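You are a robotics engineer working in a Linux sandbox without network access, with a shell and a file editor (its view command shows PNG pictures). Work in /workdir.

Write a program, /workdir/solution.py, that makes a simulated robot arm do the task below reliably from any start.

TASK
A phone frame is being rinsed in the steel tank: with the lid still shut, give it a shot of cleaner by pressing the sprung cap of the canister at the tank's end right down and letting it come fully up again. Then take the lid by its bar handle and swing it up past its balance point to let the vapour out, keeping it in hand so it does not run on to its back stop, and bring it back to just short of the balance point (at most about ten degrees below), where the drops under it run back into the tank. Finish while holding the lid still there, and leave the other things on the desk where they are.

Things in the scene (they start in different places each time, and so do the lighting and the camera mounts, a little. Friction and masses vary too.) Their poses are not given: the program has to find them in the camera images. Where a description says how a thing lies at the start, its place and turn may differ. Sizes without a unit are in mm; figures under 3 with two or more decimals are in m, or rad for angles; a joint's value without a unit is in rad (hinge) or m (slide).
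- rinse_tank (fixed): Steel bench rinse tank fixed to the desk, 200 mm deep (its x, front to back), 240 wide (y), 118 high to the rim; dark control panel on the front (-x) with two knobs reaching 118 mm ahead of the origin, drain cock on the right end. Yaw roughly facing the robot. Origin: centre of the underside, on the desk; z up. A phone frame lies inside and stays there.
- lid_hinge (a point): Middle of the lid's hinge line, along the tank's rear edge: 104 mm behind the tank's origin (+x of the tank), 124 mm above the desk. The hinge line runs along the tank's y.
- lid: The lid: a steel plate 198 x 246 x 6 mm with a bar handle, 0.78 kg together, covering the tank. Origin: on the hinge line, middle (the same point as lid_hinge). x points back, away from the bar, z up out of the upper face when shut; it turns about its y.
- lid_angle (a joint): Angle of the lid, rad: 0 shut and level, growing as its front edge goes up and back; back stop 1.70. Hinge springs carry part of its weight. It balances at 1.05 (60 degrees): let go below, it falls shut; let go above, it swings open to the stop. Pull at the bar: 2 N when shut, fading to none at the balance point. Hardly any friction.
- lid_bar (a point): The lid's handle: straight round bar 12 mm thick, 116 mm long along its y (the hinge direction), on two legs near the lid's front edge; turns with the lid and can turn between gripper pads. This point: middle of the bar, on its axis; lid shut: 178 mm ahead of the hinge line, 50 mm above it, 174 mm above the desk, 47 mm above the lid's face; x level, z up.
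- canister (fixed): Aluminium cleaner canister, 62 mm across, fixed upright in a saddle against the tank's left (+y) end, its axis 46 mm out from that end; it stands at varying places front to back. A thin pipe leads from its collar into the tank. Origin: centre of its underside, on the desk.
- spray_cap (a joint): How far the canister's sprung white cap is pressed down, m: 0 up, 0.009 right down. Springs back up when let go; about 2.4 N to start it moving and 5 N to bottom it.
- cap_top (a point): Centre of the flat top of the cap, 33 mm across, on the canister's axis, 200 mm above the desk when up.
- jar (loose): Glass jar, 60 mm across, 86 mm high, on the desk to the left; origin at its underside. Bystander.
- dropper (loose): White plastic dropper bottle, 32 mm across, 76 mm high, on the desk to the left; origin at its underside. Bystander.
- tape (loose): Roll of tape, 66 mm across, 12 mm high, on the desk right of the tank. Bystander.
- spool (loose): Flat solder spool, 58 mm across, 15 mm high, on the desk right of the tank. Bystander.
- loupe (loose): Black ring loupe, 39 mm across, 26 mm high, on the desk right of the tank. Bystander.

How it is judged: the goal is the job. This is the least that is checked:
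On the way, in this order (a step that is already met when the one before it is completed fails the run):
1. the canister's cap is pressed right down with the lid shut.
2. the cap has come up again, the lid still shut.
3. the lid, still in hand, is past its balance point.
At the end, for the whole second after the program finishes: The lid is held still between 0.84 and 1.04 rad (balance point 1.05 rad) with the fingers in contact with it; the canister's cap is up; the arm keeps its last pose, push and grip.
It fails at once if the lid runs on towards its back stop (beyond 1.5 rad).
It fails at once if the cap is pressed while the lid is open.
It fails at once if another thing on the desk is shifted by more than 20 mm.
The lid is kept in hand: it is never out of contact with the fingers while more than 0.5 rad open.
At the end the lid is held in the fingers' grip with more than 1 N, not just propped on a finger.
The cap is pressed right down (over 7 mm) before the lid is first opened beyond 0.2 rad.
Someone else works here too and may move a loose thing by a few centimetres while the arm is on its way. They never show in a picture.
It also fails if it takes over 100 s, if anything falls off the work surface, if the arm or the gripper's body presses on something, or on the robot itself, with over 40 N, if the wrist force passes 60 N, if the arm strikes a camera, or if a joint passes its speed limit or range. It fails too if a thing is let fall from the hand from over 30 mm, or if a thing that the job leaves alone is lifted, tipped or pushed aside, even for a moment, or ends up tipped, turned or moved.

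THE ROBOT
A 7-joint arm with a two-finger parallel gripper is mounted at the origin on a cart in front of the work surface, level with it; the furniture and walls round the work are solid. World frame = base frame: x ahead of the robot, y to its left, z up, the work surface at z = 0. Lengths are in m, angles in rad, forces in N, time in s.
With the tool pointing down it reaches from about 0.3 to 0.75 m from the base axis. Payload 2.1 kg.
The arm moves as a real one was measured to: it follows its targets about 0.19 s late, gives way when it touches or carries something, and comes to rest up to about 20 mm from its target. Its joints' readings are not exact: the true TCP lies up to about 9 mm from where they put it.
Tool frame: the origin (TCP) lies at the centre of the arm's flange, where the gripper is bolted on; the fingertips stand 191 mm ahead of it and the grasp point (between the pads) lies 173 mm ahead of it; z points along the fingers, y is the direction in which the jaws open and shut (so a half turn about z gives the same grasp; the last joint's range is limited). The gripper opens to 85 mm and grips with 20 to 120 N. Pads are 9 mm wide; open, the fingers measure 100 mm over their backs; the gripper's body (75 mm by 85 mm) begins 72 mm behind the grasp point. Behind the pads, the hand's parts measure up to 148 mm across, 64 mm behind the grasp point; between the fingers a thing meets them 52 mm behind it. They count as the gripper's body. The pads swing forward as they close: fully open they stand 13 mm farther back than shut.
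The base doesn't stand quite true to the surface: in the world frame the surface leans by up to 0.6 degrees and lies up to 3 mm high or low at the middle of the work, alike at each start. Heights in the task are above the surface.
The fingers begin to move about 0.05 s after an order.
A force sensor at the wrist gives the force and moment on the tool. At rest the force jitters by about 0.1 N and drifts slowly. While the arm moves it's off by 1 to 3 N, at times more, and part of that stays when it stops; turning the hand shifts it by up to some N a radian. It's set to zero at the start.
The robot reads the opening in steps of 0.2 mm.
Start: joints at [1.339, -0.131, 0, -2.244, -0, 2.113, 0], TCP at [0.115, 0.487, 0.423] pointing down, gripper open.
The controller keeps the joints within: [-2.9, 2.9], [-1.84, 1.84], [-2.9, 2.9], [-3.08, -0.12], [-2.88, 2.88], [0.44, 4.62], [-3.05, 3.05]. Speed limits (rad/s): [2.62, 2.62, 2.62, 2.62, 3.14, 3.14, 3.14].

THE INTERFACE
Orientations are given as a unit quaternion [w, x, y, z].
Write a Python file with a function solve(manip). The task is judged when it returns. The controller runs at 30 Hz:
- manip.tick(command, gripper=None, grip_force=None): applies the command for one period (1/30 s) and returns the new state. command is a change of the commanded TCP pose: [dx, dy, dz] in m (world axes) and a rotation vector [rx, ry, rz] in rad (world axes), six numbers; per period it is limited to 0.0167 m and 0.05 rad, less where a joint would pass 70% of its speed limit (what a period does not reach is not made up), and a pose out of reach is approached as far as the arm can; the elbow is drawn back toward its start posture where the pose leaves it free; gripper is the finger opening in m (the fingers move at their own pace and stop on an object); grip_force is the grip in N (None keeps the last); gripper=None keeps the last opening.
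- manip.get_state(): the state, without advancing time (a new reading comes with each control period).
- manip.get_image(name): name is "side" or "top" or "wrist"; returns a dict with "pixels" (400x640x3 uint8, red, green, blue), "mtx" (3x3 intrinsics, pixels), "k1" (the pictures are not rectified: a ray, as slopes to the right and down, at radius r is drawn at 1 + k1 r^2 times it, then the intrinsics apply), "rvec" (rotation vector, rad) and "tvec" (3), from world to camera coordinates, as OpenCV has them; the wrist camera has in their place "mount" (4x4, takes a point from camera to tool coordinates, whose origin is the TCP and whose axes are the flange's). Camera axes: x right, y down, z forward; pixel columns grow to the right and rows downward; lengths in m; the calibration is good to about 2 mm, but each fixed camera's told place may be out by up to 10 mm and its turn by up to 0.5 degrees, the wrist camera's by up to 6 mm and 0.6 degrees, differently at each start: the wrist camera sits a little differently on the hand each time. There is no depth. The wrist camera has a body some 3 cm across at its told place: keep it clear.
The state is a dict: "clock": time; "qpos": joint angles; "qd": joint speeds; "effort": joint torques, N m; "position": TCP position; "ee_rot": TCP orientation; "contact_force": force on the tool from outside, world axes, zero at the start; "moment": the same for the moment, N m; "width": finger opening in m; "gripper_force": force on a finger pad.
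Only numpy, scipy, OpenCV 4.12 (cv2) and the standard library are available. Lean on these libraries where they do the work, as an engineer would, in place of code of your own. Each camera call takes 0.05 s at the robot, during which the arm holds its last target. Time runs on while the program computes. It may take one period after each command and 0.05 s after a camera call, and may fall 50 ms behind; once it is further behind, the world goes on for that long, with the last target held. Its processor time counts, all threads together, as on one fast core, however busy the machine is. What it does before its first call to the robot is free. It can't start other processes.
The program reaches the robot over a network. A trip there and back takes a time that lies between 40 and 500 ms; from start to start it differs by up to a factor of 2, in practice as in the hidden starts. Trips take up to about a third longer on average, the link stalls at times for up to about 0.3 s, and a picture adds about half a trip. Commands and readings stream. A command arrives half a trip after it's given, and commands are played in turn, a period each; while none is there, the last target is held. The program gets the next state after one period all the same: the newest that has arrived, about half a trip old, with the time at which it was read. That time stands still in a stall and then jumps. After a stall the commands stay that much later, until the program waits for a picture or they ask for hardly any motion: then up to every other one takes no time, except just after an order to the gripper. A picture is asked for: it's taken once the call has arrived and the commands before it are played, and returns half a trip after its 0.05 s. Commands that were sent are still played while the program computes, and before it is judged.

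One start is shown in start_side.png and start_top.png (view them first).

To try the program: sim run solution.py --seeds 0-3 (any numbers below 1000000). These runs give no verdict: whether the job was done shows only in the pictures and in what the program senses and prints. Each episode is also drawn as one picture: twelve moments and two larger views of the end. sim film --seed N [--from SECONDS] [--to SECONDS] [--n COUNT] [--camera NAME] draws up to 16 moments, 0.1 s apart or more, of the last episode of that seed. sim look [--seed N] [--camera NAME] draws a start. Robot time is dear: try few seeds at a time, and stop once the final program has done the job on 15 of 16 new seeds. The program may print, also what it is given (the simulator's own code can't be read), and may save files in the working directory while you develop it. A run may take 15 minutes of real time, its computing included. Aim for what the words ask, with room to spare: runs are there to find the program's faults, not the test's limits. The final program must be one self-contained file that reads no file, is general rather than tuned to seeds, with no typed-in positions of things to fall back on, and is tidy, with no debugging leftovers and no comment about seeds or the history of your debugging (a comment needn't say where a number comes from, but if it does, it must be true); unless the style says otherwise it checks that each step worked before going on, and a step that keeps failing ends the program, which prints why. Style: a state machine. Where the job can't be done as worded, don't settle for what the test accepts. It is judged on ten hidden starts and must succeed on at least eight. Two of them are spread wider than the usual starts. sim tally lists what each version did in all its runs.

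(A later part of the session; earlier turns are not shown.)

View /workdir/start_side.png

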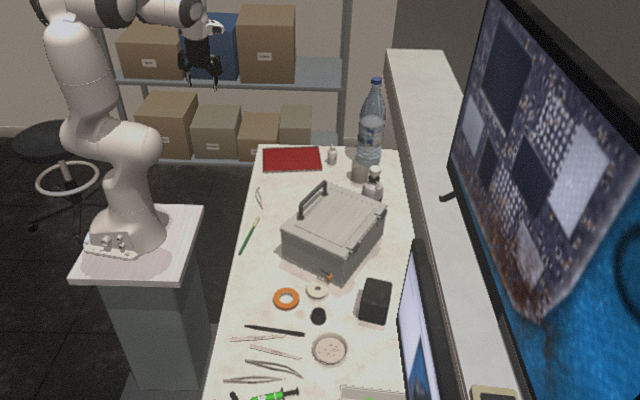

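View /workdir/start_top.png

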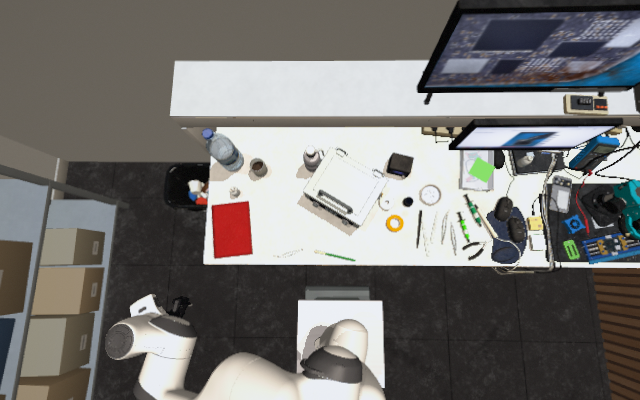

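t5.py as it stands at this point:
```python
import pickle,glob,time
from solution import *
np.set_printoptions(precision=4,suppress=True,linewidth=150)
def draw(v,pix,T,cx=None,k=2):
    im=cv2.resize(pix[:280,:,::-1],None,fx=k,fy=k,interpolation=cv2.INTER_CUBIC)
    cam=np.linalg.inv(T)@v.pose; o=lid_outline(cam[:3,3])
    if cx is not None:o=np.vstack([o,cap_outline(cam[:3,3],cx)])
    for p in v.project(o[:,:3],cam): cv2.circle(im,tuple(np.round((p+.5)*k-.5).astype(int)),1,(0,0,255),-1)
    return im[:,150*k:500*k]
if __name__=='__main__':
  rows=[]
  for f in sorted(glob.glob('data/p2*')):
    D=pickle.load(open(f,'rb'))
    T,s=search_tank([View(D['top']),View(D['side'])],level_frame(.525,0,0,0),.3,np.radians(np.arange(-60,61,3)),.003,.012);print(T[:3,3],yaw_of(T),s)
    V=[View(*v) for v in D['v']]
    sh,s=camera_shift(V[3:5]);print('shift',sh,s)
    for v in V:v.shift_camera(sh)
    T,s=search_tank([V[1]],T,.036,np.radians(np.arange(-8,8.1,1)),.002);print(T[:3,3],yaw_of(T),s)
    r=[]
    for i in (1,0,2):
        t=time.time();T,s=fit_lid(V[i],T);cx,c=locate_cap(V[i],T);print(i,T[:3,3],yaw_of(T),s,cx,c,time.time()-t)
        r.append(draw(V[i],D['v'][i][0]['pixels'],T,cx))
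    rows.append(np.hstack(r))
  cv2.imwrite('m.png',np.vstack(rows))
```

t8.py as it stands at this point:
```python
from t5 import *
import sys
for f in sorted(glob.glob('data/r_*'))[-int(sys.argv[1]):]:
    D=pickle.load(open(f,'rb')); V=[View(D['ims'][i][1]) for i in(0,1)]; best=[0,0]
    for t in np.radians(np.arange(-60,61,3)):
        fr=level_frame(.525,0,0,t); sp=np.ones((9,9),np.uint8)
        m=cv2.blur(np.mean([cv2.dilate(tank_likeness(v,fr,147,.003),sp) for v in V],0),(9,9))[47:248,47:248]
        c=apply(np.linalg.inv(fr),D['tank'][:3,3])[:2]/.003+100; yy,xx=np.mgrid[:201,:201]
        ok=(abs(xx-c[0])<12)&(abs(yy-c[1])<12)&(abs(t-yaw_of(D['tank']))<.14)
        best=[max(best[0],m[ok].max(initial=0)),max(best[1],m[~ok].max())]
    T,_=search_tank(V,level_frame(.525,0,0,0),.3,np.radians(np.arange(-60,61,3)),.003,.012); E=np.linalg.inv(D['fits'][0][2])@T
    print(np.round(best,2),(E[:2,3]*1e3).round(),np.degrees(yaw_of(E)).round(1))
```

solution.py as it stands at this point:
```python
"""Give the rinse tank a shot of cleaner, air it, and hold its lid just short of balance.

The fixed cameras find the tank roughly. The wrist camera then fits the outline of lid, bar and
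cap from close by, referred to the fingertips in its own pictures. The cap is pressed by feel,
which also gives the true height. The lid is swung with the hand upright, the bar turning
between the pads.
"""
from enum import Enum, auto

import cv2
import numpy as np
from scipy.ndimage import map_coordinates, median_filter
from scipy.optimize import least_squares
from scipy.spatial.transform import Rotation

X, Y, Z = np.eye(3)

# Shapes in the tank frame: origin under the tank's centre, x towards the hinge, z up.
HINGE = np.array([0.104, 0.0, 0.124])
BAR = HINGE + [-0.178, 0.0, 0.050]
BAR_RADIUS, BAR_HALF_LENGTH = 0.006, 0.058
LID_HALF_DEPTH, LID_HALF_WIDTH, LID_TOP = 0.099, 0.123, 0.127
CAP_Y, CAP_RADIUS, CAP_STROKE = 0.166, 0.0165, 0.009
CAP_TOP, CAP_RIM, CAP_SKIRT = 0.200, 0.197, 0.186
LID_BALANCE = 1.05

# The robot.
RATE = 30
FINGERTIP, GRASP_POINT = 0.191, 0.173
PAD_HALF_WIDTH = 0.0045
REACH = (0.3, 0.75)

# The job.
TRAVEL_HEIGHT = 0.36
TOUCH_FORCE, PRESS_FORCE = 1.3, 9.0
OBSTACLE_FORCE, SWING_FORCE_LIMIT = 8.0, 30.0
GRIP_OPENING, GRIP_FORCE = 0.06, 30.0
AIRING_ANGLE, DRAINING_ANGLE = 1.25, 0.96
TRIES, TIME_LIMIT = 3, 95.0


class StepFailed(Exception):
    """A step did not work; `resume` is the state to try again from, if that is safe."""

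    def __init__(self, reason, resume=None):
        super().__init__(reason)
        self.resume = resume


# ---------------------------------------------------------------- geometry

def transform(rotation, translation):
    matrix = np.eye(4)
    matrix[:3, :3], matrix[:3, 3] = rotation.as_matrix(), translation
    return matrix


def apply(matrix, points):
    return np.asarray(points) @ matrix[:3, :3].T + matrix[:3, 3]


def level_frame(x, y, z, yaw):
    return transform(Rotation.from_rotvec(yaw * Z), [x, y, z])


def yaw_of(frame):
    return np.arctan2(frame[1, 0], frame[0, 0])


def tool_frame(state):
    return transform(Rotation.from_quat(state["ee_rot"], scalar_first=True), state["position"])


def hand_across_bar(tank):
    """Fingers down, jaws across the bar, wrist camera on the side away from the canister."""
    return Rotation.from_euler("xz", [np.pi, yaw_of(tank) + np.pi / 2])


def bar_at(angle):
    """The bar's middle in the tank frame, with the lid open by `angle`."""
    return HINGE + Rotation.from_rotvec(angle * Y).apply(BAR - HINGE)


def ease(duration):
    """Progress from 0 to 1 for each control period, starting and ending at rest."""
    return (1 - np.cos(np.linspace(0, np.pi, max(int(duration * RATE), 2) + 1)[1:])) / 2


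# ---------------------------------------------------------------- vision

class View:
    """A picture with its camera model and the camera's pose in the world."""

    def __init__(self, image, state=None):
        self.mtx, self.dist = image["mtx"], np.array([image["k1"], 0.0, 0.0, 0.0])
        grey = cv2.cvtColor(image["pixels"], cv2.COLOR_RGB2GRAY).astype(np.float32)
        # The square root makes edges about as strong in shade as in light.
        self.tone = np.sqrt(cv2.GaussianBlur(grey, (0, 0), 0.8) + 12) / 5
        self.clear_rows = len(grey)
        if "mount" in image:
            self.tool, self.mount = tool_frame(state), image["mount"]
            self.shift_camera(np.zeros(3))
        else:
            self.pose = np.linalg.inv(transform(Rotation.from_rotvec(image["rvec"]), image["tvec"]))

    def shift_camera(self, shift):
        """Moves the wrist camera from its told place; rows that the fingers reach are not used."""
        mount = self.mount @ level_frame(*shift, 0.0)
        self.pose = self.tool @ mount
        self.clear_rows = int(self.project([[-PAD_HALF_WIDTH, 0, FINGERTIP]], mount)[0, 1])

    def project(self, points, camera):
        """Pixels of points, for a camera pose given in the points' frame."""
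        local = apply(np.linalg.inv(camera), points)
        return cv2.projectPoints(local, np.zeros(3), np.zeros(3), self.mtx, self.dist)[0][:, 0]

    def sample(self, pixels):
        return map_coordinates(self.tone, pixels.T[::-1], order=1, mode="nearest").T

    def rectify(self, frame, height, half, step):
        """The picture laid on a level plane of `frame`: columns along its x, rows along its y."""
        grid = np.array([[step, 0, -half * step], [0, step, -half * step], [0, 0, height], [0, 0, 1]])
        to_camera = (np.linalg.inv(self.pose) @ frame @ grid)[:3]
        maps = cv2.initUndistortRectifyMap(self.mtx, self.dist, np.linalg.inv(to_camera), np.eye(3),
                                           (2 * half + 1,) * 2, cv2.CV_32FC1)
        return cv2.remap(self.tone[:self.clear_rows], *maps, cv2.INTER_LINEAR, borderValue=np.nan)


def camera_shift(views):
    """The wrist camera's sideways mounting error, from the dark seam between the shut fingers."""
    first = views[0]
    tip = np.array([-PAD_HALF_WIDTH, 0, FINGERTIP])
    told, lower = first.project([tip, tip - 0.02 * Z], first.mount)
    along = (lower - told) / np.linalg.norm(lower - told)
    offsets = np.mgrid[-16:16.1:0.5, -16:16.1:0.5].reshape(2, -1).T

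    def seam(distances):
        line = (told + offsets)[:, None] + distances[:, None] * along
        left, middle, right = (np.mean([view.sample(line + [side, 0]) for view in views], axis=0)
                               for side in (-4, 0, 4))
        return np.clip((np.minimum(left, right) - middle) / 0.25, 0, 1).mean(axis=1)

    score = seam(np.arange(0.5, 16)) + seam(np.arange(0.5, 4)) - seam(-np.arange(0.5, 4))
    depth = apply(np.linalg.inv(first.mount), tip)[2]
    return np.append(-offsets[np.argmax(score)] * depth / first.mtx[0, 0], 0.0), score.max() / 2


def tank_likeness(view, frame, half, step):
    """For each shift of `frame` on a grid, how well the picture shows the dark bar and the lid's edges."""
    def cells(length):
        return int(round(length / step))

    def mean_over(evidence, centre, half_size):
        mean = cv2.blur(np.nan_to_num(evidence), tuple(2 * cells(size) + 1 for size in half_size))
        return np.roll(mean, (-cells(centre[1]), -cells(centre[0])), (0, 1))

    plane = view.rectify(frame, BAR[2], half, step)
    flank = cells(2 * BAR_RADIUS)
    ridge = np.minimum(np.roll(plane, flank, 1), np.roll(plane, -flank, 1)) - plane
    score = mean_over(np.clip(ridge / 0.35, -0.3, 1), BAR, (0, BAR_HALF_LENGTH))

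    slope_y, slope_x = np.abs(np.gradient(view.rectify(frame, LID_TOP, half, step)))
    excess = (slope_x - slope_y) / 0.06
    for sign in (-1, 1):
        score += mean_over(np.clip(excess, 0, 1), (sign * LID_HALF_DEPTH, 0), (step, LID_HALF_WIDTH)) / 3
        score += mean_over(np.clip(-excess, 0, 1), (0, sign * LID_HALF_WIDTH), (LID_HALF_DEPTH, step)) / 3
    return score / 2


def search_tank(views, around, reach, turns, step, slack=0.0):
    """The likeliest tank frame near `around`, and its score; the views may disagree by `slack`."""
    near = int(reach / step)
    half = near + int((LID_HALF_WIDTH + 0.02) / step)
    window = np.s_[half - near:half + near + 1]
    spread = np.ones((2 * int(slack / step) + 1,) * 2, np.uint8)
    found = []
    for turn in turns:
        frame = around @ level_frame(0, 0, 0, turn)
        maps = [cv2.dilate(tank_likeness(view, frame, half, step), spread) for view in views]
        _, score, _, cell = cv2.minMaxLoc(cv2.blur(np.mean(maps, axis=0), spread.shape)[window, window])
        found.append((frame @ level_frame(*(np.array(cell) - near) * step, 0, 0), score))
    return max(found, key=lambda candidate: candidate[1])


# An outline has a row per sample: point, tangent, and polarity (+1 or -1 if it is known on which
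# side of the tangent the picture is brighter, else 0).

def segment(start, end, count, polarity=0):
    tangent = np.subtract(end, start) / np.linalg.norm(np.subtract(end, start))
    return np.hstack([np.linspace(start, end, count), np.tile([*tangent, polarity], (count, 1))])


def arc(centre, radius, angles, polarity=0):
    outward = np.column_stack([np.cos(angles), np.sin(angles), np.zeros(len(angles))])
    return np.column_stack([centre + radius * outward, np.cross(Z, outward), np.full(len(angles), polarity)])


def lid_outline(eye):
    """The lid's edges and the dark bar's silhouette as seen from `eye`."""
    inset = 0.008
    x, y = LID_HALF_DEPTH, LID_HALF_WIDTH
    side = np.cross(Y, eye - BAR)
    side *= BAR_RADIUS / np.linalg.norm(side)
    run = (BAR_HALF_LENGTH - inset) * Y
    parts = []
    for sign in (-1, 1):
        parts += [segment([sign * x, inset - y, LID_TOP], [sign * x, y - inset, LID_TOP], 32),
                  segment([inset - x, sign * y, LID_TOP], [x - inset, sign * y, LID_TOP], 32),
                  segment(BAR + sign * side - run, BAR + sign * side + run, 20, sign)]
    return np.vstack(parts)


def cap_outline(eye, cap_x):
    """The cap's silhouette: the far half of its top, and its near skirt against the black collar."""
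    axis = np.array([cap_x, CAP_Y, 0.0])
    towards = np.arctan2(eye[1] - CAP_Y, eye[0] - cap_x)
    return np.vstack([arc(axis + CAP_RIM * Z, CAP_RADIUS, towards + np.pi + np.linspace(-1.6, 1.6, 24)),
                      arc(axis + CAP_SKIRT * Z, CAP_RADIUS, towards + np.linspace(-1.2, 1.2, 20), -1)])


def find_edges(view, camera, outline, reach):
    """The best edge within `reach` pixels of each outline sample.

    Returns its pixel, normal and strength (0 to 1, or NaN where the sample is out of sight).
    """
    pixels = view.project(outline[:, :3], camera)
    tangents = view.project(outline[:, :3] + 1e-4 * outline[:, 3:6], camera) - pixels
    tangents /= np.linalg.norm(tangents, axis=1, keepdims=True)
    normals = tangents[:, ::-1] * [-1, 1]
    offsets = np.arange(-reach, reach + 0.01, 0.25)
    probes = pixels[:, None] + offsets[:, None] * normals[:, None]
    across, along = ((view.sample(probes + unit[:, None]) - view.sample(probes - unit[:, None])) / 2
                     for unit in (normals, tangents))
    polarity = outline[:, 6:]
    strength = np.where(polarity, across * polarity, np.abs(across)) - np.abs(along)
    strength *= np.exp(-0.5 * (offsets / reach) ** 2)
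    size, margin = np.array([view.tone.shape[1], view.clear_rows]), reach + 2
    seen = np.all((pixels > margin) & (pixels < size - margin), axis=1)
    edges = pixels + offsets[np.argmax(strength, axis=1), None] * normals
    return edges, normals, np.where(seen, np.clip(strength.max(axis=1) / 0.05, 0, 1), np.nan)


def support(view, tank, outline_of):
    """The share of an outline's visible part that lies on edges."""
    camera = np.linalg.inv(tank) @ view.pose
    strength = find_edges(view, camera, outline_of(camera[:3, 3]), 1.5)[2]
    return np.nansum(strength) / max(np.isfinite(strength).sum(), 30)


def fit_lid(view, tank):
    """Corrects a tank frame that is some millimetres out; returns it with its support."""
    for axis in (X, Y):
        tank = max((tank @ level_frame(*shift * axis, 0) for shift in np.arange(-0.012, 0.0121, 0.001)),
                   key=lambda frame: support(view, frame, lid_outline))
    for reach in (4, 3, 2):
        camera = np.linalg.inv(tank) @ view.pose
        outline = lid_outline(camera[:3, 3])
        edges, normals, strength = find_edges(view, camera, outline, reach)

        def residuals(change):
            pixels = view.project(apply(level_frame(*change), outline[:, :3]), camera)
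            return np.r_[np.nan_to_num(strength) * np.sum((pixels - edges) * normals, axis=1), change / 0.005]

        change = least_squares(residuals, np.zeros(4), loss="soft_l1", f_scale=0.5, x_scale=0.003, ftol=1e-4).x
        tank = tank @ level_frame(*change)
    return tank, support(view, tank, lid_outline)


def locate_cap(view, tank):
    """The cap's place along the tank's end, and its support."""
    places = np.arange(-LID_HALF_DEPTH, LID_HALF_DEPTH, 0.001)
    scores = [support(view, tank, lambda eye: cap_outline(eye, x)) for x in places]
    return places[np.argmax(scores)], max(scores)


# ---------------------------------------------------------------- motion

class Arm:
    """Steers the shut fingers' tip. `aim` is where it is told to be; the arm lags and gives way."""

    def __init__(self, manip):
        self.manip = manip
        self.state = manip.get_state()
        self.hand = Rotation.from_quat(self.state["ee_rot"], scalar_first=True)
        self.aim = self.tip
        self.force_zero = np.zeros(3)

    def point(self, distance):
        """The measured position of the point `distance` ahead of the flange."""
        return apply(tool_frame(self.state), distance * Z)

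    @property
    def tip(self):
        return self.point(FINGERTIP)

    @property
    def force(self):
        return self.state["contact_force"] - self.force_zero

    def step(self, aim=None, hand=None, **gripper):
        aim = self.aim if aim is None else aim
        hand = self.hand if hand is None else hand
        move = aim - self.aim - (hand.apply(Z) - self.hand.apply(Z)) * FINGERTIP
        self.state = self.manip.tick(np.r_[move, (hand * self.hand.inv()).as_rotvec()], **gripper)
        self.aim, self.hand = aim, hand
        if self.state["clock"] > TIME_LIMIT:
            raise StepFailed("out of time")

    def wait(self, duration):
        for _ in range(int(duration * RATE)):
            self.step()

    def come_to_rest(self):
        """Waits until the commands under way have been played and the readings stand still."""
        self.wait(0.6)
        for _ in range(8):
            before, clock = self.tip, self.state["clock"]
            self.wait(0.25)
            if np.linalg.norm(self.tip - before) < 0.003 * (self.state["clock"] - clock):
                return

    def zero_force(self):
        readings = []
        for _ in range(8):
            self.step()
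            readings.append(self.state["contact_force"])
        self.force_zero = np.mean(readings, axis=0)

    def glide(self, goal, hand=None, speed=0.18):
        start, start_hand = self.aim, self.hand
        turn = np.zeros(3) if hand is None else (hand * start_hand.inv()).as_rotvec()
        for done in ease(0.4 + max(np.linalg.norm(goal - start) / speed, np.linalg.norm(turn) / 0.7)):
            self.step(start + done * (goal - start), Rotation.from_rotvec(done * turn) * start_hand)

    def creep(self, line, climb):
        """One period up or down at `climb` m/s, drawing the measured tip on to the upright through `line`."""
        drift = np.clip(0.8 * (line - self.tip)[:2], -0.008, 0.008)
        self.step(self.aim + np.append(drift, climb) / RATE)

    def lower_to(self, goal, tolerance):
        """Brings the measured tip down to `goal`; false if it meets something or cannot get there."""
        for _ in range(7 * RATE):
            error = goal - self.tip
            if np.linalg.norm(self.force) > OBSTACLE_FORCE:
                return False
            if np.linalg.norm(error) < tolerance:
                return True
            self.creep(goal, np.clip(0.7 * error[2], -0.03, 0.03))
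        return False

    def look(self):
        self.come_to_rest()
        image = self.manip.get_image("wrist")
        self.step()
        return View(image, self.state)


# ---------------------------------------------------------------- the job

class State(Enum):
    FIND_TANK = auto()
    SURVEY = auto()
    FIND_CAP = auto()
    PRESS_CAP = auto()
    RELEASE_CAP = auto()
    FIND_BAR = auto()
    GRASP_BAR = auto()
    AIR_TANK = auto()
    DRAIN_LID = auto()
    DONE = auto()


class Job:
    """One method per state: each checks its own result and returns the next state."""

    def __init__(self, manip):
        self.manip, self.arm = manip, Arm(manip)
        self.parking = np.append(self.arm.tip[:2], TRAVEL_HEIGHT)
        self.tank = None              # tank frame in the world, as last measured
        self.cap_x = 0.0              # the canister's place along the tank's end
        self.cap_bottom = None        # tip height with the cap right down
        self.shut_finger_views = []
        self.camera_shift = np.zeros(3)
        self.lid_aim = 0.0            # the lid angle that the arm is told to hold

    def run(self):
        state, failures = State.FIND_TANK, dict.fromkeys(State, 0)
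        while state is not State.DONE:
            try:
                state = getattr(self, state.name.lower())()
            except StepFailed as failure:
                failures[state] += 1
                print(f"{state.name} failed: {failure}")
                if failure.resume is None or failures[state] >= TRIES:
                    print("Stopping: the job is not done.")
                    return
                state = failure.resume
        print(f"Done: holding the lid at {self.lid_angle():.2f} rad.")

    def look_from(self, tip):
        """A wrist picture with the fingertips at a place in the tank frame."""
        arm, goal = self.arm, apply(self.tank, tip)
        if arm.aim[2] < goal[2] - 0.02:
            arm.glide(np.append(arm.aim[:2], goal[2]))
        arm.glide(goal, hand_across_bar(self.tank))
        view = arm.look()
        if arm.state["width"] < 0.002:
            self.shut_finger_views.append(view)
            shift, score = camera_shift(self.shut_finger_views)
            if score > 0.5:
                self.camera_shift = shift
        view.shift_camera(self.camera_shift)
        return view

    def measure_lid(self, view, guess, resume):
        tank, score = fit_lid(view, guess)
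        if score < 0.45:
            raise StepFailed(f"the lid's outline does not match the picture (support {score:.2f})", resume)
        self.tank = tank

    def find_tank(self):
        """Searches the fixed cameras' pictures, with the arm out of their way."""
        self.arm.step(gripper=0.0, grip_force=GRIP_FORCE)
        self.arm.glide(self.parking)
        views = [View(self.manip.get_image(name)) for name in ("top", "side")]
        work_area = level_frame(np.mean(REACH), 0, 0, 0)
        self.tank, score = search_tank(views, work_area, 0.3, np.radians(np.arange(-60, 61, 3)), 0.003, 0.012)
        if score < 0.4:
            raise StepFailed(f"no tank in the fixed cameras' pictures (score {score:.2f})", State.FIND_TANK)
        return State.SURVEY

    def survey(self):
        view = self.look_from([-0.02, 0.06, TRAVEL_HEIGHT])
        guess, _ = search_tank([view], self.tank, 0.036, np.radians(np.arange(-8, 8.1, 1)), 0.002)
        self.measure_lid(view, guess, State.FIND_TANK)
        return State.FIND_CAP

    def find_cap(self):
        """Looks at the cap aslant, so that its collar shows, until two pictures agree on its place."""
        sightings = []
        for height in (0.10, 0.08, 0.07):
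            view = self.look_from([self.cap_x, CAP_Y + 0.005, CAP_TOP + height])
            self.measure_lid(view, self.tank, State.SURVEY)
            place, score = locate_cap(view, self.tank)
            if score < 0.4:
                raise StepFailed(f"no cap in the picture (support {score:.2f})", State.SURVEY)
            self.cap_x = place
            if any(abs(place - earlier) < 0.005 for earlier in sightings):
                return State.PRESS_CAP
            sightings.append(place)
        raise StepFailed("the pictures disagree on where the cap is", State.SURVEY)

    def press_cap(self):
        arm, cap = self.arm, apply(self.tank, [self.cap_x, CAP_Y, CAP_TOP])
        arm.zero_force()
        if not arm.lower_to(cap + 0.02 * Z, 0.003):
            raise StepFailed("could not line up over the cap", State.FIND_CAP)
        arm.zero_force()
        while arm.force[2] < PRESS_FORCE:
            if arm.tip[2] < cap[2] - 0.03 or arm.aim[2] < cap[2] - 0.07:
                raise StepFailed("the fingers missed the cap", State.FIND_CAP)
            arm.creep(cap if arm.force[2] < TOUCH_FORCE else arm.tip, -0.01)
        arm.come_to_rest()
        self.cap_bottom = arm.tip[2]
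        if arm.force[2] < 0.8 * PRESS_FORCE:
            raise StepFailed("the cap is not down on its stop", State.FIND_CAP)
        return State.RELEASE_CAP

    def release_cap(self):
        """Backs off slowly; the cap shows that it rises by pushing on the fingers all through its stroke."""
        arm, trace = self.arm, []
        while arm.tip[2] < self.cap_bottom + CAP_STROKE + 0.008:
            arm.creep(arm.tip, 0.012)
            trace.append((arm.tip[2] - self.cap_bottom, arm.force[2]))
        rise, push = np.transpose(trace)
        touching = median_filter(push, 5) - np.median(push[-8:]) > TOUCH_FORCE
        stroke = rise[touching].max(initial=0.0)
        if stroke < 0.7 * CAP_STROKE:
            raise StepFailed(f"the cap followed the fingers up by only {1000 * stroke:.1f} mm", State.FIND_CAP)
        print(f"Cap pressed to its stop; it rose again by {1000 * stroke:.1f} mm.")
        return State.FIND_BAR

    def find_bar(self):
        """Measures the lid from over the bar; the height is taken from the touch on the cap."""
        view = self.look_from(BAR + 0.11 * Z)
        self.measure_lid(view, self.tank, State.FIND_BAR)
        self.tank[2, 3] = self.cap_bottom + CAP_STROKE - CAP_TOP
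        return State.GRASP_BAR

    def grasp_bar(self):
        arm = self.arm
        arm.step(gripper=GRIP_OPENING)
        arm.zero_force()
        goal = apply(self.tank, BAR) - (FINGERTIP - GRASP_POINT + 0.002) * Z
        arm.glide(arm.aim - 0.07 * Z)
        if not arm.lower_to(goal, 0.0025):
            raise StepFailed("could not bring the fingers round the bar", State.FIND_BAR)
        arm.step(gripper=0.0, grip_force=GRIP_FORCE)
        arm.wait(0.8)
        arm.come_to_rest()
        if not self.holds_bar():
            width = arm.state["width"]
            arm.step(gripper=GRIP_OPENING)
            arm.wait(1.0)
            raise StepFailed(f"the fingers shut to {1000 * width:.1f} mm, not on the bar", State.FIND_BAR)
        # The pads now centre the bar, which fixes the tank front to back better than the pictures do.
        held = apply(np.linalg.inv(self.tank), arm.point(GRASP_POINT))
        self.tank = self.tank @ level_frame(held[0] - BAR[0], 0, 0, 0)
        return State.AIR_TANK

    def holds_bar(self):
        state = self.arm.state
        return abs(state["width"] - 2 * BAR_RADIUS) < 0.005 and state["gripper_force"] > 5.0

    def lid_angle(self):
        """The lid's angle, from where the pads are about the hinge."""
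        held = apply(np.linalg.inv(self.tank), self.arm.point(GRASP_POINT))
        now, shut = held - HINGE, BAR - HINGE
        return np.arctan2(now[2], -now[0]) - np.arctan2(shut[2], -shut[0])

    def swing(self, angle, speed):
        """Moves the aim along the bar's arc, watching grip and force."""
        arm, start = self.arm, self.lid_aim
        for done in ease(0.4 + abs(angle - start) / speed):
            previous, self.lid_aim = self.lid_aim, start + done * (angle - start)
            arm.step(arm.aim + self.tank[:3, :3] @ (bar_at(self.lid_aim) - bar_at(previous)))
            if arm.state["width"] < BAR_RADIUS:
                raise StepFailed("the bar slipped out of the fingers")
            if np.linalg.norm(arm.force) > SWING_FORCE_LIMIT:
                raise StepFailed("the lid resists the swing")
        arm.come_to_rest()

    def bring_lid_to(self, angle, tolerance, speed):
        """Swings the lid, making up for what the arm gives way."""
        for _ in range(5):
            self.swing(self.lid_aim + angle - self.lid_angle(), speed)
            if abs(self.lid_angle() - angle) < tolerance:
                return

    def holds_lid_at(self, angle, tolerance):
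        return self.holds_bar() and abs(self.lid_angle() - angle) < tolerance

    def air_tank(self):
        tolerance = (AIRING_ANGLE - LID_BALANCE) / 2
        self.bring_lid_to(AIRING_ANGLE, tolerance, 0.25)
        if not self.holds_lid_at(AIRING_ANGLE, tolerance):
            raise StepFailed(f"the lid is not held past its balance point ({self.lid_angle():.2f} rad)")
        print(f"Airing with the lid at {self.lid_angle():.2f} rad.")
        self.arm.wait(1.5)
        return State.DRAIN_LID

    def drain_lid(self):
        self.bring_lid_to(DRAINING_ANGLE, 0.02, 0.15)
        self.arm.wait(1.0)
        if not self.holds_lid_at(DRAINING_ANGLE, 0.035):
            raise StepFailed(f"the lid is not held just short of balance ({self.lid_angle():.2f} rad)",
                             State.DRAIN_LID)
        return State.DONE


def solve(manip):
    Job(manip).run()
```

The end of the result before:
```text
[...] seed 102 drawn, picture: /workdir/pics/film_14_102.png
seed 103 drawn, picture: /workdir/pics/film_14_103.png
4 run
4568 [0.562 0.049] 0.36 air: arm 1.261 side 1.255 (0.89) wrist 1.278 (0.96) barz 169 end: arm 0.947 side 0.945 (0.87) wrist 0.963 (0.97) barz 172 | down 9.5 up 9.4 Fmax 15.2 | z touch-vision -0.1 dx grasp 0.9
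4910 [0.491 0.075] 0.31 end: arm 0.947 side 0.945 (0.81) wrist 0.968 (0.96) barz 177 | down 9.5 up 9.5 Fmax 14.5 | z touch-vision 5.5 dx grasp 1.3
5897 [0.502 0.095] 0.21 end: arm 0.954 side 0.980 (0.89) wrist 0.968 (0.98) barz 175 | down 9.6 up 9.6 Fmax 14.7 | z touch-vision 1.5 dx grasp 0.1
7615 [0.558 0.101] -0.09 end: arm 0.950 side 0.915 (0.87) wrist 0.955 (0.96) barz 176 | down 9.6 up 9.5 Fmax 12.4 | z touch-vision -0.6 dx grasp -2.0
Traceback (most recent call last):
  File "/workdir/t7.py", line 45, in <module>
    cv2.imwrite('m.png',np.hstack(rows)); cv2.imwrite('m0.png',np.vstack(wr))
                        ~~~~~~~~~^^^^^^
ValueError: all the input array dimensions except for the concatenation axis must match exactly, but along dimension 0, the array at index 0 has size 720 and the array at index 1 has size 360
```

```bash
cd /workdir; sim film --seed 100 --from 39 --to 42.6 --n 6 --camera side; python3 - <<'E'
from t5 import *
for f in sorted(glob.glob('data/r_*'))[:1]:
    D=pickle.load(open(f,'rb')); V=[View(D['ims'][i][1]) for i in(0,1)]
    def tri(a,b):
        o=least_squares(lambda P:np.r_[V[0].project([P],V[0].pose)[0]-np.array(a)/2,V[1].project([P],V[1].pose)[0]-np.array(b)/2],[.7,0,.3]);print(o.x,o.fun)
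    tri((341,226),(755,83));tri((350,117),(869,79));tri((397,257),(741,137));tri((838,181),(899,318));tri((932,240),(840,470));tri((403,524),(508,288))
E
```

View /workdir/pics/film_14_100.png

```text
picture: /workdir/pics/part_0_100.png
[0.7262 0.5231 0.3882] [ 0.0338  1.8274  1.8025 -0.6914]
[0.9092 0.5234 0.3891] [-0.0643  1.4661  1.3617 -0.6193]
[0.7002 0.4577 0.3264] [ 0.0749  1.9608  1.8434 -0.6711]
[ 0.7703 -0.2234  0.4423] [ 0.007   2.5202  1.537  -0.6444]
[ 0.6925 -0.376   0.3874] [ 0.2767  5.1053  2.8115 -1.0118]
[0.285  0.5269 0.0047] [ 0.2499  1.2882  1.2645 -0.2606]
```

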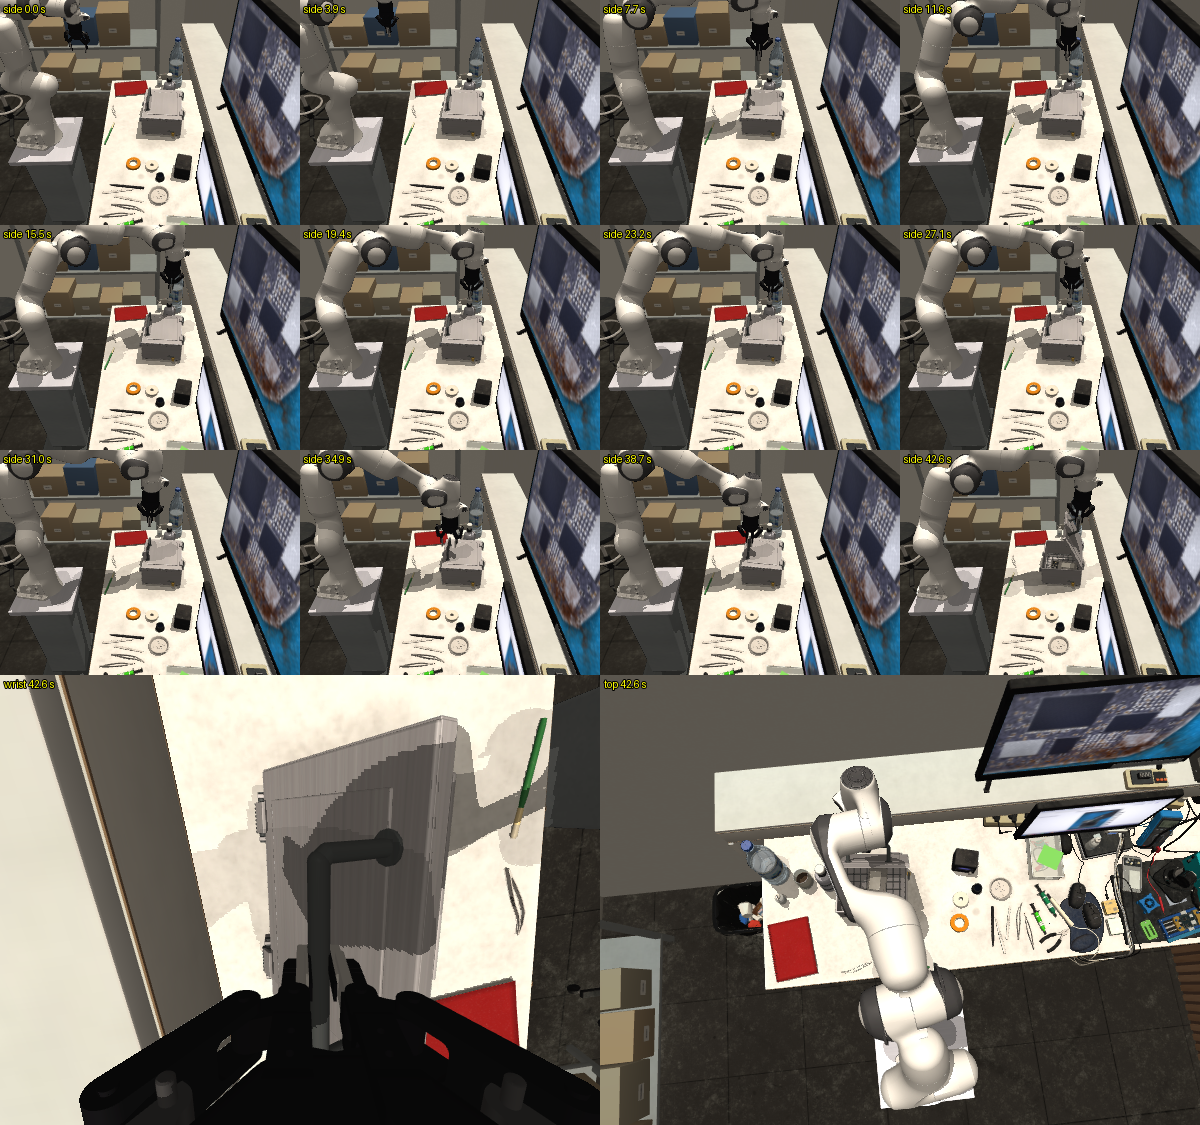

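```bash
cd /workdir; cat > t9.py <<'E'
from t5 import *
ims=[]
for f in sorted(glob.glob('data/r_*')):
    D=pickle.load(open(f,'rb')); V=[View(D['ims'][i][1]) for i in(0,1)]; C=[]
    for t in np.radians(np.arange(-60,61,3)):
        fr=level_frame(.525,0,0,t); sp=np.ones((9,9),np.uint8)
        m=cv2.blur(np.mean([cv2.dilate(tank_likeness(v,fr,147,.003),sp) for v in V],0),(9,9))[47:248,47:248]
        c=apply(np.linalg.inv(fr),D['tank'][:3,3])[:2]/.003+100; yy,xx=np.mgrid[:201,:201]
        ok=(abs(xx-c[0])<12)&(abs(yy-c[1])<12)&(abs(t-yaw_of(D['tank']))<.14)
        m[ok]=0;_,s,_,l=cv2.minMaxLoc(m);C.append((s,*((np.array(l)-c)*3),np.degrees(t-yaw_of(D['tank']))))
    i,pose,T,_=D['fits'][0]; v=View(D['ims'][i][1],D['log'][0][2]); v.pose=pose; T=T.copy();T[2,3]=0;W=[]
    for t in np.radians(np.arange(-20,20.1,1)):
        m=tank_likeness(v,T@level_frame(0,0,0,t),111,.002)[71:152,71:152].copy(); a=m.max()
        if abs(t)<.07: m[34:47,34:47]=0
        W.append((a,m.max()))
    print(np.round(max(C),2),'wrist',np.max(W,0).round(2))
    if abs(yaw_of(T))<.22:
        v=View(D['end'][0]['side']); st=D['log'][-1][2]; F=tool_frame(st)
        P=np.array([[0,sg*l,173-a] for sg in(1,-1) for a,l in[(0,13),(10,19),(35,22),(45,33),(51,37),(87,64),(100,60),(110,43)]])/1e3
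        px=v.project(apply(F,P),v.pose); u0,v0=(px.mean(0)-45).astype(int)
        c=cv2.resize(D['end'][0]['side']['pixels'][v0:v0+100,u0:u0+90,::-1],None,fx=6,fy=6,interpolation=cv2.INTER_CUBIC); c=(255*(c/255.)**.6).astype(np.uint8)
        for p in px: cv2.circle(c,tuple(np.round((p-[u0,v0]+.5)*6).astype(int)),3,(0,0,255),-1)
        ims.append(c)
cv2.imwrite('m.png',np.hstack(ims))
E
python3 t9.py
```

View /workdir/m.png

```text
[ 0.68 -2.03 -2.82 -8.2 ] wrist [0.95 0.75]
[  0.7   -5.69 -37.71  -1.66] wrist [0.94 0.77]
[ 0.71  2.17 37.2  -0.78] wrist [0.9  0.67]
[ 0.74 -7.4  36.42  0.5 ] wrist [0.94 0.79]
[  0.65 -10.89 -36.61  -2.82] wrist [0.83 0.8 ]
[  0.9  -12.31  37.08  -0.16] wrist [0.75 0.66]
[  0.8   -2.03 -36.06  -3.95] wrist [0.91 0.76]
```

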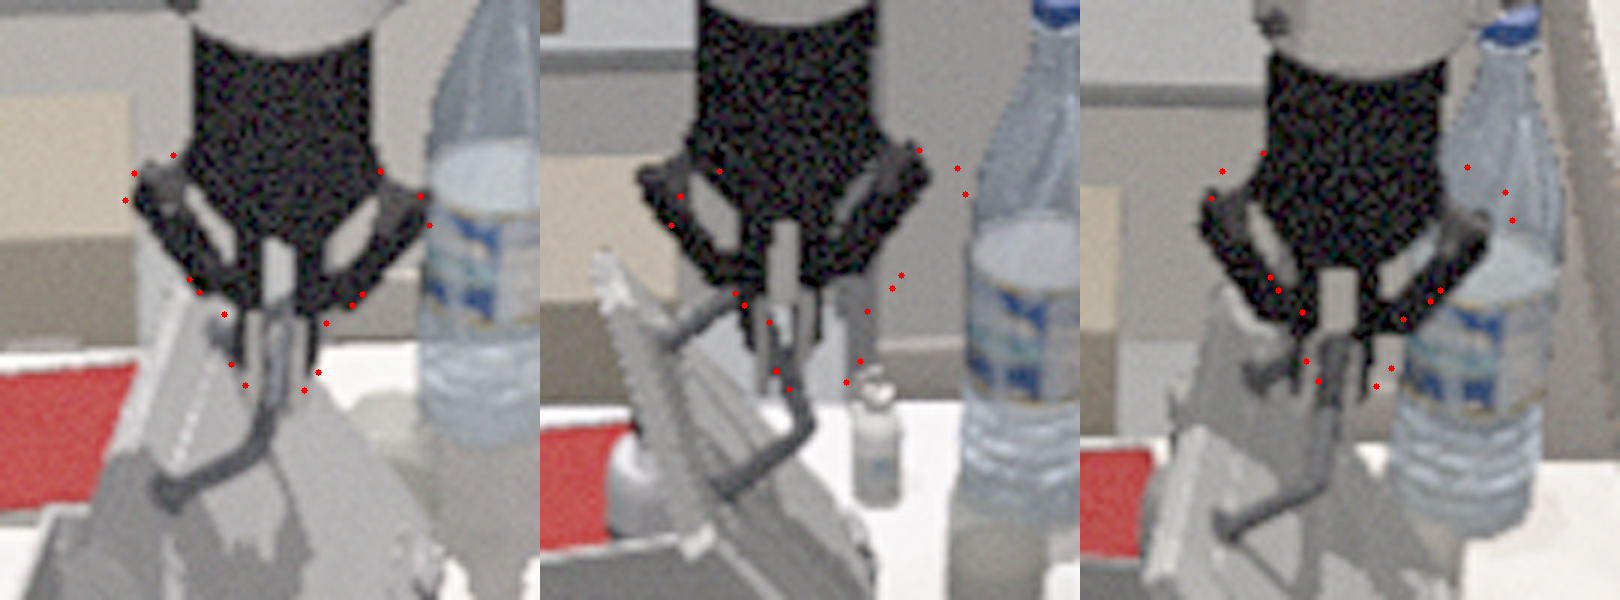

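```bash
cd /workdir; python3 t7.py 3 2>/dev/null >/dev/null; python3 t8.py 3
```

View /workdir/m0.png

```text
[0.76 0.65] [-9. -9.] 0.4
[0.92 0.9 ] [-15.  26.] -0.1
[0.95 0.8 ] [-8. -5.] -1.4
```

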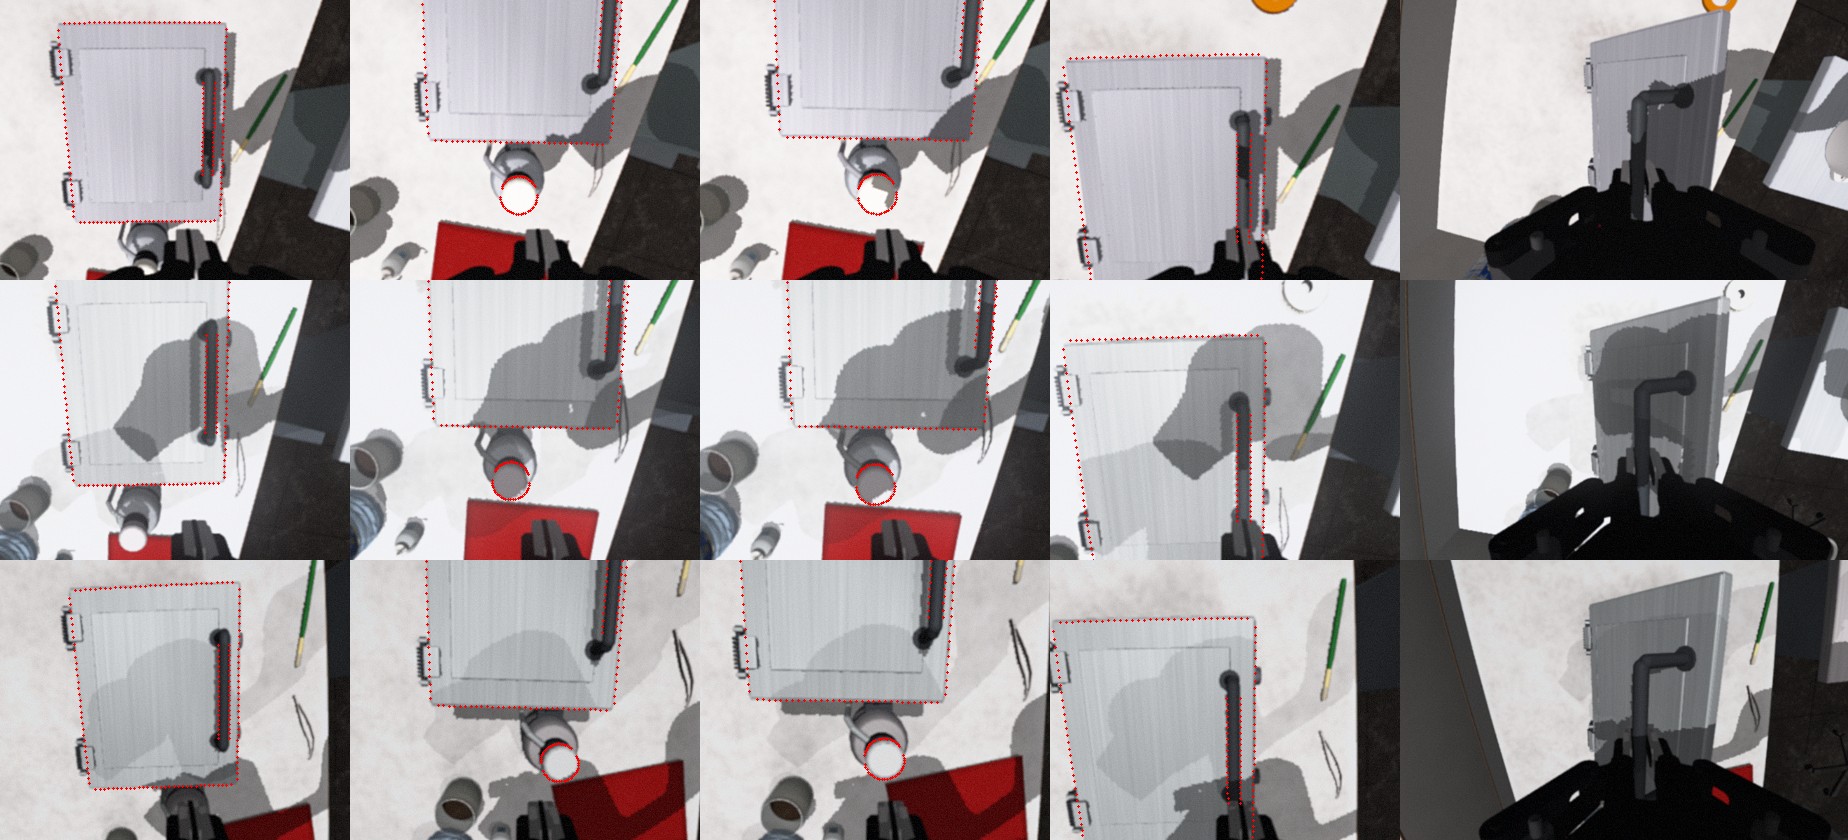

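```bash
cd /workdir; python3 - <<'E'
s=open('solution.py').read()
def rep(a,b,n=1):
    global s
    assert s.count(a)==n,(a,s.count(a)); s=s.replace(a,b)
rep("""The lid is swung with the hand upright, the bar turning
between the pads.
""","""The lid is swung with the bar turning between the pads. Far
out, the hand leans towards the robot to stay clear of the shelf over the back of the desk.
""")
rep("PAD_HALF_WIDTH = 0.0045","PAD_HALF_WIDTH, PAD_THICKNESS = 0.0045, 0.007")
rep("TRAVEL_HEIGHT = 0.36","TRAVEL_HEIGHT = 0.39")
rep("AIRING_ANGLE, DRAINING_ANGLE = 1.25, 0.96\n","""AIRING_ANGLE, DRAINING_ANGLE = LID_BALANCE + 0.13, LID_BALANCE - 0.09
MAX_LEAN_ON_BAR = 0.6  # any more would bring a knuckle close to the open lid's front edge
""")
rep('''def bar_at(angle):''','''def lean_at(point):
    """How far the hand leans towards the robot when its fingers work at `point`."""
    return np.interp(point[0], (0.57, 0.70), (0.0, 0.7))


def bar_at(angle):''')
rep("""    score = mean_over(np.clip(ridge / 0.35, -0.3, 1), BAR, (0, BAR_HALF_LENGTH))
""","""    ridge = np.clip(ridge / 0.35, -0.3, 1)
    score = mean_over(ridge, BAR, (0, BAR_HALF_LENGTH))
    for sign in (-1, 1):  # a dark line that runs on past the bar's ends is something else
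        score -= mean_over(np.maximum(ridge, 0), BAR + sign * (BAR_HALF_LENGTH + 0.028) * Y, (0, 0.012)) / 4
""")
rep("""        tank = max((tank @ level_frame(*shift * axis, 0) for shift in np.arange(-0.012, 0.0121, 0.001)),
                   key=lambda frame: support(view, frame, lid_outline))
""","""        shifts = np.arange(-0.01, 0.0101, 0.001)
        frames = [tank @ level_frame(*shift * axis, 0) for shift in shifts]
        scores = [support(view, frame, lid_outline) for frame in frames]
        tank = frames[np.argmax(scores - 4.0 * np.abs(shifts))]
""")
rep("""    @property
    def force(self):""","""    @property
    def lowest_corner(self):
        \"\"\"From the tip's middle to the part of it that touches a level surface first.\"\"\"
        side = np.clip(self.hand.inv().apply(-Z) / 0.15, -1, 1)
        return self.hand.apply(side * [PAD_HALF_WIDTH, PAD_THICKNESS, 0])

    @property
    def force(self):""")
rep("arm.glide(goal, hand_across_bar(self.tank))","arm.glide(goal, Rotation.from_rotvec(-lean_at(goal) * Y) * hand_across_bar(self.tank))")
rep("""        view = self.look_from([-0.02, 0.06, TRAVEL_HEIGHT])
        guess, _ = search_tank([view], self.tank, 0.036, np.radians(np.arange(-8, 8.1, 1)), 0.002)
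        self.measure_lid(view, guess, State.FIND_TANK)
        return State.FIND_CAP
""","""        \"\"\"Looks down on the whole lid, again if it was not in the middle of the picture.\"\"\"
        for _ in range(TRIES):
            expected = self.tank[:2, 3]
            view = self.look_from([-0.02, 0.065, TRAVEL_HEIGHT])
            guess, _ = search_tank([view], self.tank, 0.05, np.radians(np.arange(-10, 10.1, 1)), 0.002)
            self.measure_lid(view, guess, State.FIND_TANK)
            if np.linalg.norm(self.tank[:2, 3] - expected) < 0.022:
                return State.FIND_CAP
        raise StepFailed("the pictures disagree on where the tank is", State.FIND_TANK)
""")
rep("""        arm, cap = self.arm, apply(self.tank, [self.cap_x, CAP_Y, CAP_TOP])
""","""        arm = self.arm
        cap = apply(self.tank, [self.cap_x, CAP_Y, CAP_TOP]) - arm.lowest_corner
""")
rep("        self.cap_bottom = None        # tip height with the cap right down\n","        self.desk_height = None       # as felt through the cap\n")
rep("""        self.cap_bottom = arm.tip[2]
        if arm.force[2] < 0.8 * PRESS_FORCE:
            raise StepFailed("the cap is not down on its stop", State.FIND_CAP)
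""","""        if arm.force[2] < 0.8 * PRESS_FORCE:
            raise StepFailed("the cap is not down on its stop", State.FIND_CAP)
        self.desk_height = (arm.tip + arm.lowest_corner)[2] + CAP_STROKE - CAP_TOP
""")
rep("arm, trace = self.arm, []","arm, bottom, trace = self.arm, self.arm.tip[2], []")
rep("< self.cap_bottom + CAP_STROKE + 0.008","< bottom + CAP_STROKE + 0.008"); rep("- self.cap_bottom, arm","- bottom, arm")
rep("= self.cap_bottom + CAP_STROKE - CAP_TOP\n","= self.desk_height\n")
rep("""        \"\"\"Moves the aim along the bar's arc, watching grip and force.\"\"\"
        arm, start = self.arm, self.lid_aim
        for done in ease(0.4 + abs(angle - start) / speed):
            previous, self.lid_aim = self.lid_aim, start + done * (angle - start)
            arm.step(arm.aim + self.tank[:3, :3] @ (bar_at(self.lid_aim) - bar_at(previous)))
""","""        \"\"\"Moves the aim along the bar's arc, leaning the hand about the bar and watching grip and force.\"\"\"
        arm, start = self.arm, self.lid_aim
        full_lean = min(lean_at(apply(self.tank, bar_at(AIRING_ANGLE))), MAX_LEAN_ON_BAR)
        for done in ease(0.4 + abs(angle - start) / speed):
            before, self.lid_aim = self.lid_aim, start + done * (angle - start)
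            lean_before, lean = np.interp([before, self.lid_aim], (0.1, 0.85), (0.0, full_lean))
            hand = Rotation.from_rotvec((lean_before - lean) * self.tank[:3, 1]) * arm.hand
            travel = self.tank[:3, :3] @ (bar_at(self.lid_aim) - bar_at(before))
            pivot = (FINGERTIP - GRASP_POINT) * (hand.apply(Z) - arm.hand.apply(Z))
            arm.step(arm.aim + travel + pivot, hand)
""")
rep("""        tolerance = (AIRING_ANGLE - LID_BALANCE) / 2
        self.bring_lid_to(AIRING_ANGLE, tolerance, 0.25)
        if not self.holds_lid_at(AIRING_ANGLE, tolerance):
""","""        self.bring_lid_to(AIRING_ANGLE, 0.04, 0.2)
        if not self.holds_lid_at(AIRING_ANGLE, 0.07):
""")
open('solution.py','w').write(s)
E
python3 t9.py; python3 t8.py 7
(cat solution.py; cat <<'E'
def solve(m):
    V=[View(m.get_image(n)) for n in('top','side')]
    T,s=search_tank(V,level_frame(.525,0,0,0),.3,np.radians(np.arange(-60,61,3)),.003,.012)
    print('POSE',T[:2,3].round(3),round(np.degrees(yaw_of(T))),round(s,2),'hinge',apply(T,HINGE)[:2].round(3),'cap0',apply(T,[0,CAP_Y,0])[:2].round(3))
E
) > scan.py; sim run scan.py --seeds 6-45 | grep -e POSE -e ': ran' | sed 's/ran.*//' | paste - -
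```

```text
[ 0.67 -2.03 -2.82 -8.2 ] wrist [0.94 0.75]
[  0.63  -6.08 -37.95   1.34] wrist [0.93 0.76]
[ 0.65 13.72 13.77  8.22] wrist [0.89 0.65]
[ 0.68 -8.62 36.73 -2.5 ] wrist [0.94 0.78]
[  0.56 -12.17 -37.18   0.18] wrist [0.83 0.8 ]
[  0.82 -11.44  37.08   2.84] wrist [0.74 0.66]
[  0.8   -2.03 -36.06  -3.95] wrist [0.91 0.76]
[0.92 0.67] [-10.   4.] -2.2
[0.86 0.63] [-6. -1.] 1.4
[0.86 0.65] [-0. 11.] -0.7
[0.78 0.68] [-11.   5.] -2.3
[0.69 0.56] [-6. -9.] 0.4
[0.84 0.82] [-12.  26.] -0.1
[0.89 0.8 ] [-6. -9.] -4.4
seed 6: 	    POSE [0.518 0.102] -3 0.8 hinge [0.622 0.097] cap0 [0.527 0.268]
seed 7: 	    POSE [0.574 0.036] -21 0.9 hinge [ 0.671 -0.001] cap0 [0.634 0.191]
seed 8: 	    POSE [0.507 0.049] -3 0.89 hinge [0.61  0.044] cap0 [0.515 0.215]
seed 9: 	    POSE [0.566 0.043] -3 0.76 hinge [0.67  0.037] cap0 [0.575 0.209]
seed 10: 	    POSE [ 0.483 -0.065] -33 0.91 hinge [ 0.57  -0.122] cap0 [0.573 0.074]
seed 11: 	    POSE [0.514 0.005] -24 0.84 hinge [ 0.609 -0.037] cap0 [0.582 0.157]
seed 12: 	    POSE [0.499 0.026] -36 0.88 hinge [ 0.584 -0.035] cap0 [0.597 0.16 ]
seed 13: 	    POSE [ 0.566 -0.007] -6 0.78 hinge [ 0.67  -0.018] cap0 [0.584 0.158]
seed 14: 	    POSE [0.525 0.009] 18 0.78 hinge [0.624 0.042] cap0 [0.474 0.167]
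seed 15: 	    POSE [0.498 0.085] -15 0.84 hinge [0.599 0.058] cap0 [0.541 0.245]
seed 16: 	    POSE [0.572 0.103] 15 0.79 hinge [0.672 0.13 ] cap0 [0.529 0.263]
seed 17: 	    POSE [0.582 0.036] 0 0.76 hinge [0.686 0.036] cap0 [0.582 0.202]
seed 18: 	    POSE [0.536 0.147] -9 0.86 hinge [0.639 0.131] cap0 [0.562 0.311]
seed 19: 	    POSE [0.529 0.115] -30 0.76 hinge [0.619 0.063] cap0 [0.612 0.259]
seed 20: 	    POSE [0.501 0.138] 30 0.73 hinge [0.591 0.19 ] cap0 [0.418 0.282]
seed 21: 	    POSE [0.549 0.028] -27 0.79 hinge [ 0.642 -0.019] cap0 [0.625 0.176]
seed 22: 	    POSE [0.51  0.106] -3 0.86 hinge [0.613 0.101] cap0 [0.518 0.272]
seed 23: 	    POSE [0.6  0.05] -3 0.78 hinge [0.704 0.045] cap0 [0.608 0.216]
seed 24: 	    POSE [0.595 0.065] -15 0.7 hinge [0.696 0.038] cap0 [0.638 0.225]
seed 25: 	    POSE [0.504 0.09 ] -12 0.73 hinge [0.606 0.069] cap0 [0.539 0.253]
seed 26: 	    POSE [0.577 0.105] 24 0.82 hinge [0.672 0.147] cap0 [0.509 0.257]
seed 27: 	    POSE [0.519 0.056] -9 0.88 hinge [0.621 0.039] cap0 [0.545 0.22 ]
seed 28: 	    POSE [0.506 0.017] -21 0.85 hinge [ 0.603 -0.02 ] cap0 [0.565 0.172]
seed 29: 	    POSE [ 0.499 -0.022] 3 0.81 hinge [ 0.603 -0.017] cap0 [0.49  0.143]
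seed 30: 	    POSE [ 0.489 -0.058] -3 0.73 hinge [ 0.593 -0.064] cap0 [0.498 0.108]
seed 31: 	    POSE [0.577 0.039] 15 0.69 hinge [0.677 0.066] cap0 [0.534 0.199]
seed 32: 	    POSE [0.498 0.024] 0 0.86 hinge [0.602 0.024] cap0 [0.498 0.19 ]
seed 33: 	    POSE [0.541 0.109] 9 0.81 hinge [0.644 0.125] cap0 [0.515 0.273]
seed 34: 	    POSE [0.5   0.045] -21 0.83 hinge [0.598 0.008] cap0 [0.56 0.2 ]
seed 35: 	    POSE [ 0.497 -0.057] -21 0.93 hinge [ 0.594 -0.094] cap0 [0.556 0.098]
seed 36: 	    POSE [ 0.511 -0.006] 12 0.76 hinge [0.613 0.016] cap0 [0.476 0.156]
seed 37: 	    POSE [0.616 0.087] -6 0.9 hinge [0.719 0.076] cap0 [0.633 0.252]
seed 38: 	    POSE [ 0.542 -0.013] -3 0.88 hinge [ 0.646 -0.018] cap0 [0.551 0.153]
seed 39: 	    POSE [0.57  0.061] -3 0.87 hinge [0.674 0.055] cap0 [0.579 0.226]
seed 40: 	    POSE [0.483 0.124] -18 0.69 hinge [0.582 0.092] cap0 [0.535 0.282]
seed 41: 	    POSE [0.517 0.026] 18 0.74 hinge [0.616 0.058] cap0 [0.465 0.184]
seed 42: 	    POSE [ 0.529 -0.031] -21 0.86 hinge [ 0.626 -0.068] cap0 [0.589 0.124]
seed 43: 	    POSE [ 0.521 -0.005] -9 0.8 hinge [ 0.624 -0.022] cap0 [0.547 0.158]
seed 44: 	    POSE [0.528 0.061] 6 0.82 hinge [0.631 0.071] cap0 [0.51  0.226]
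seed 45: 	    POSE [0.579 0.143] 21 0.81 hinge [0.676 0.18 ] cap0 [0.52  0.298]
```

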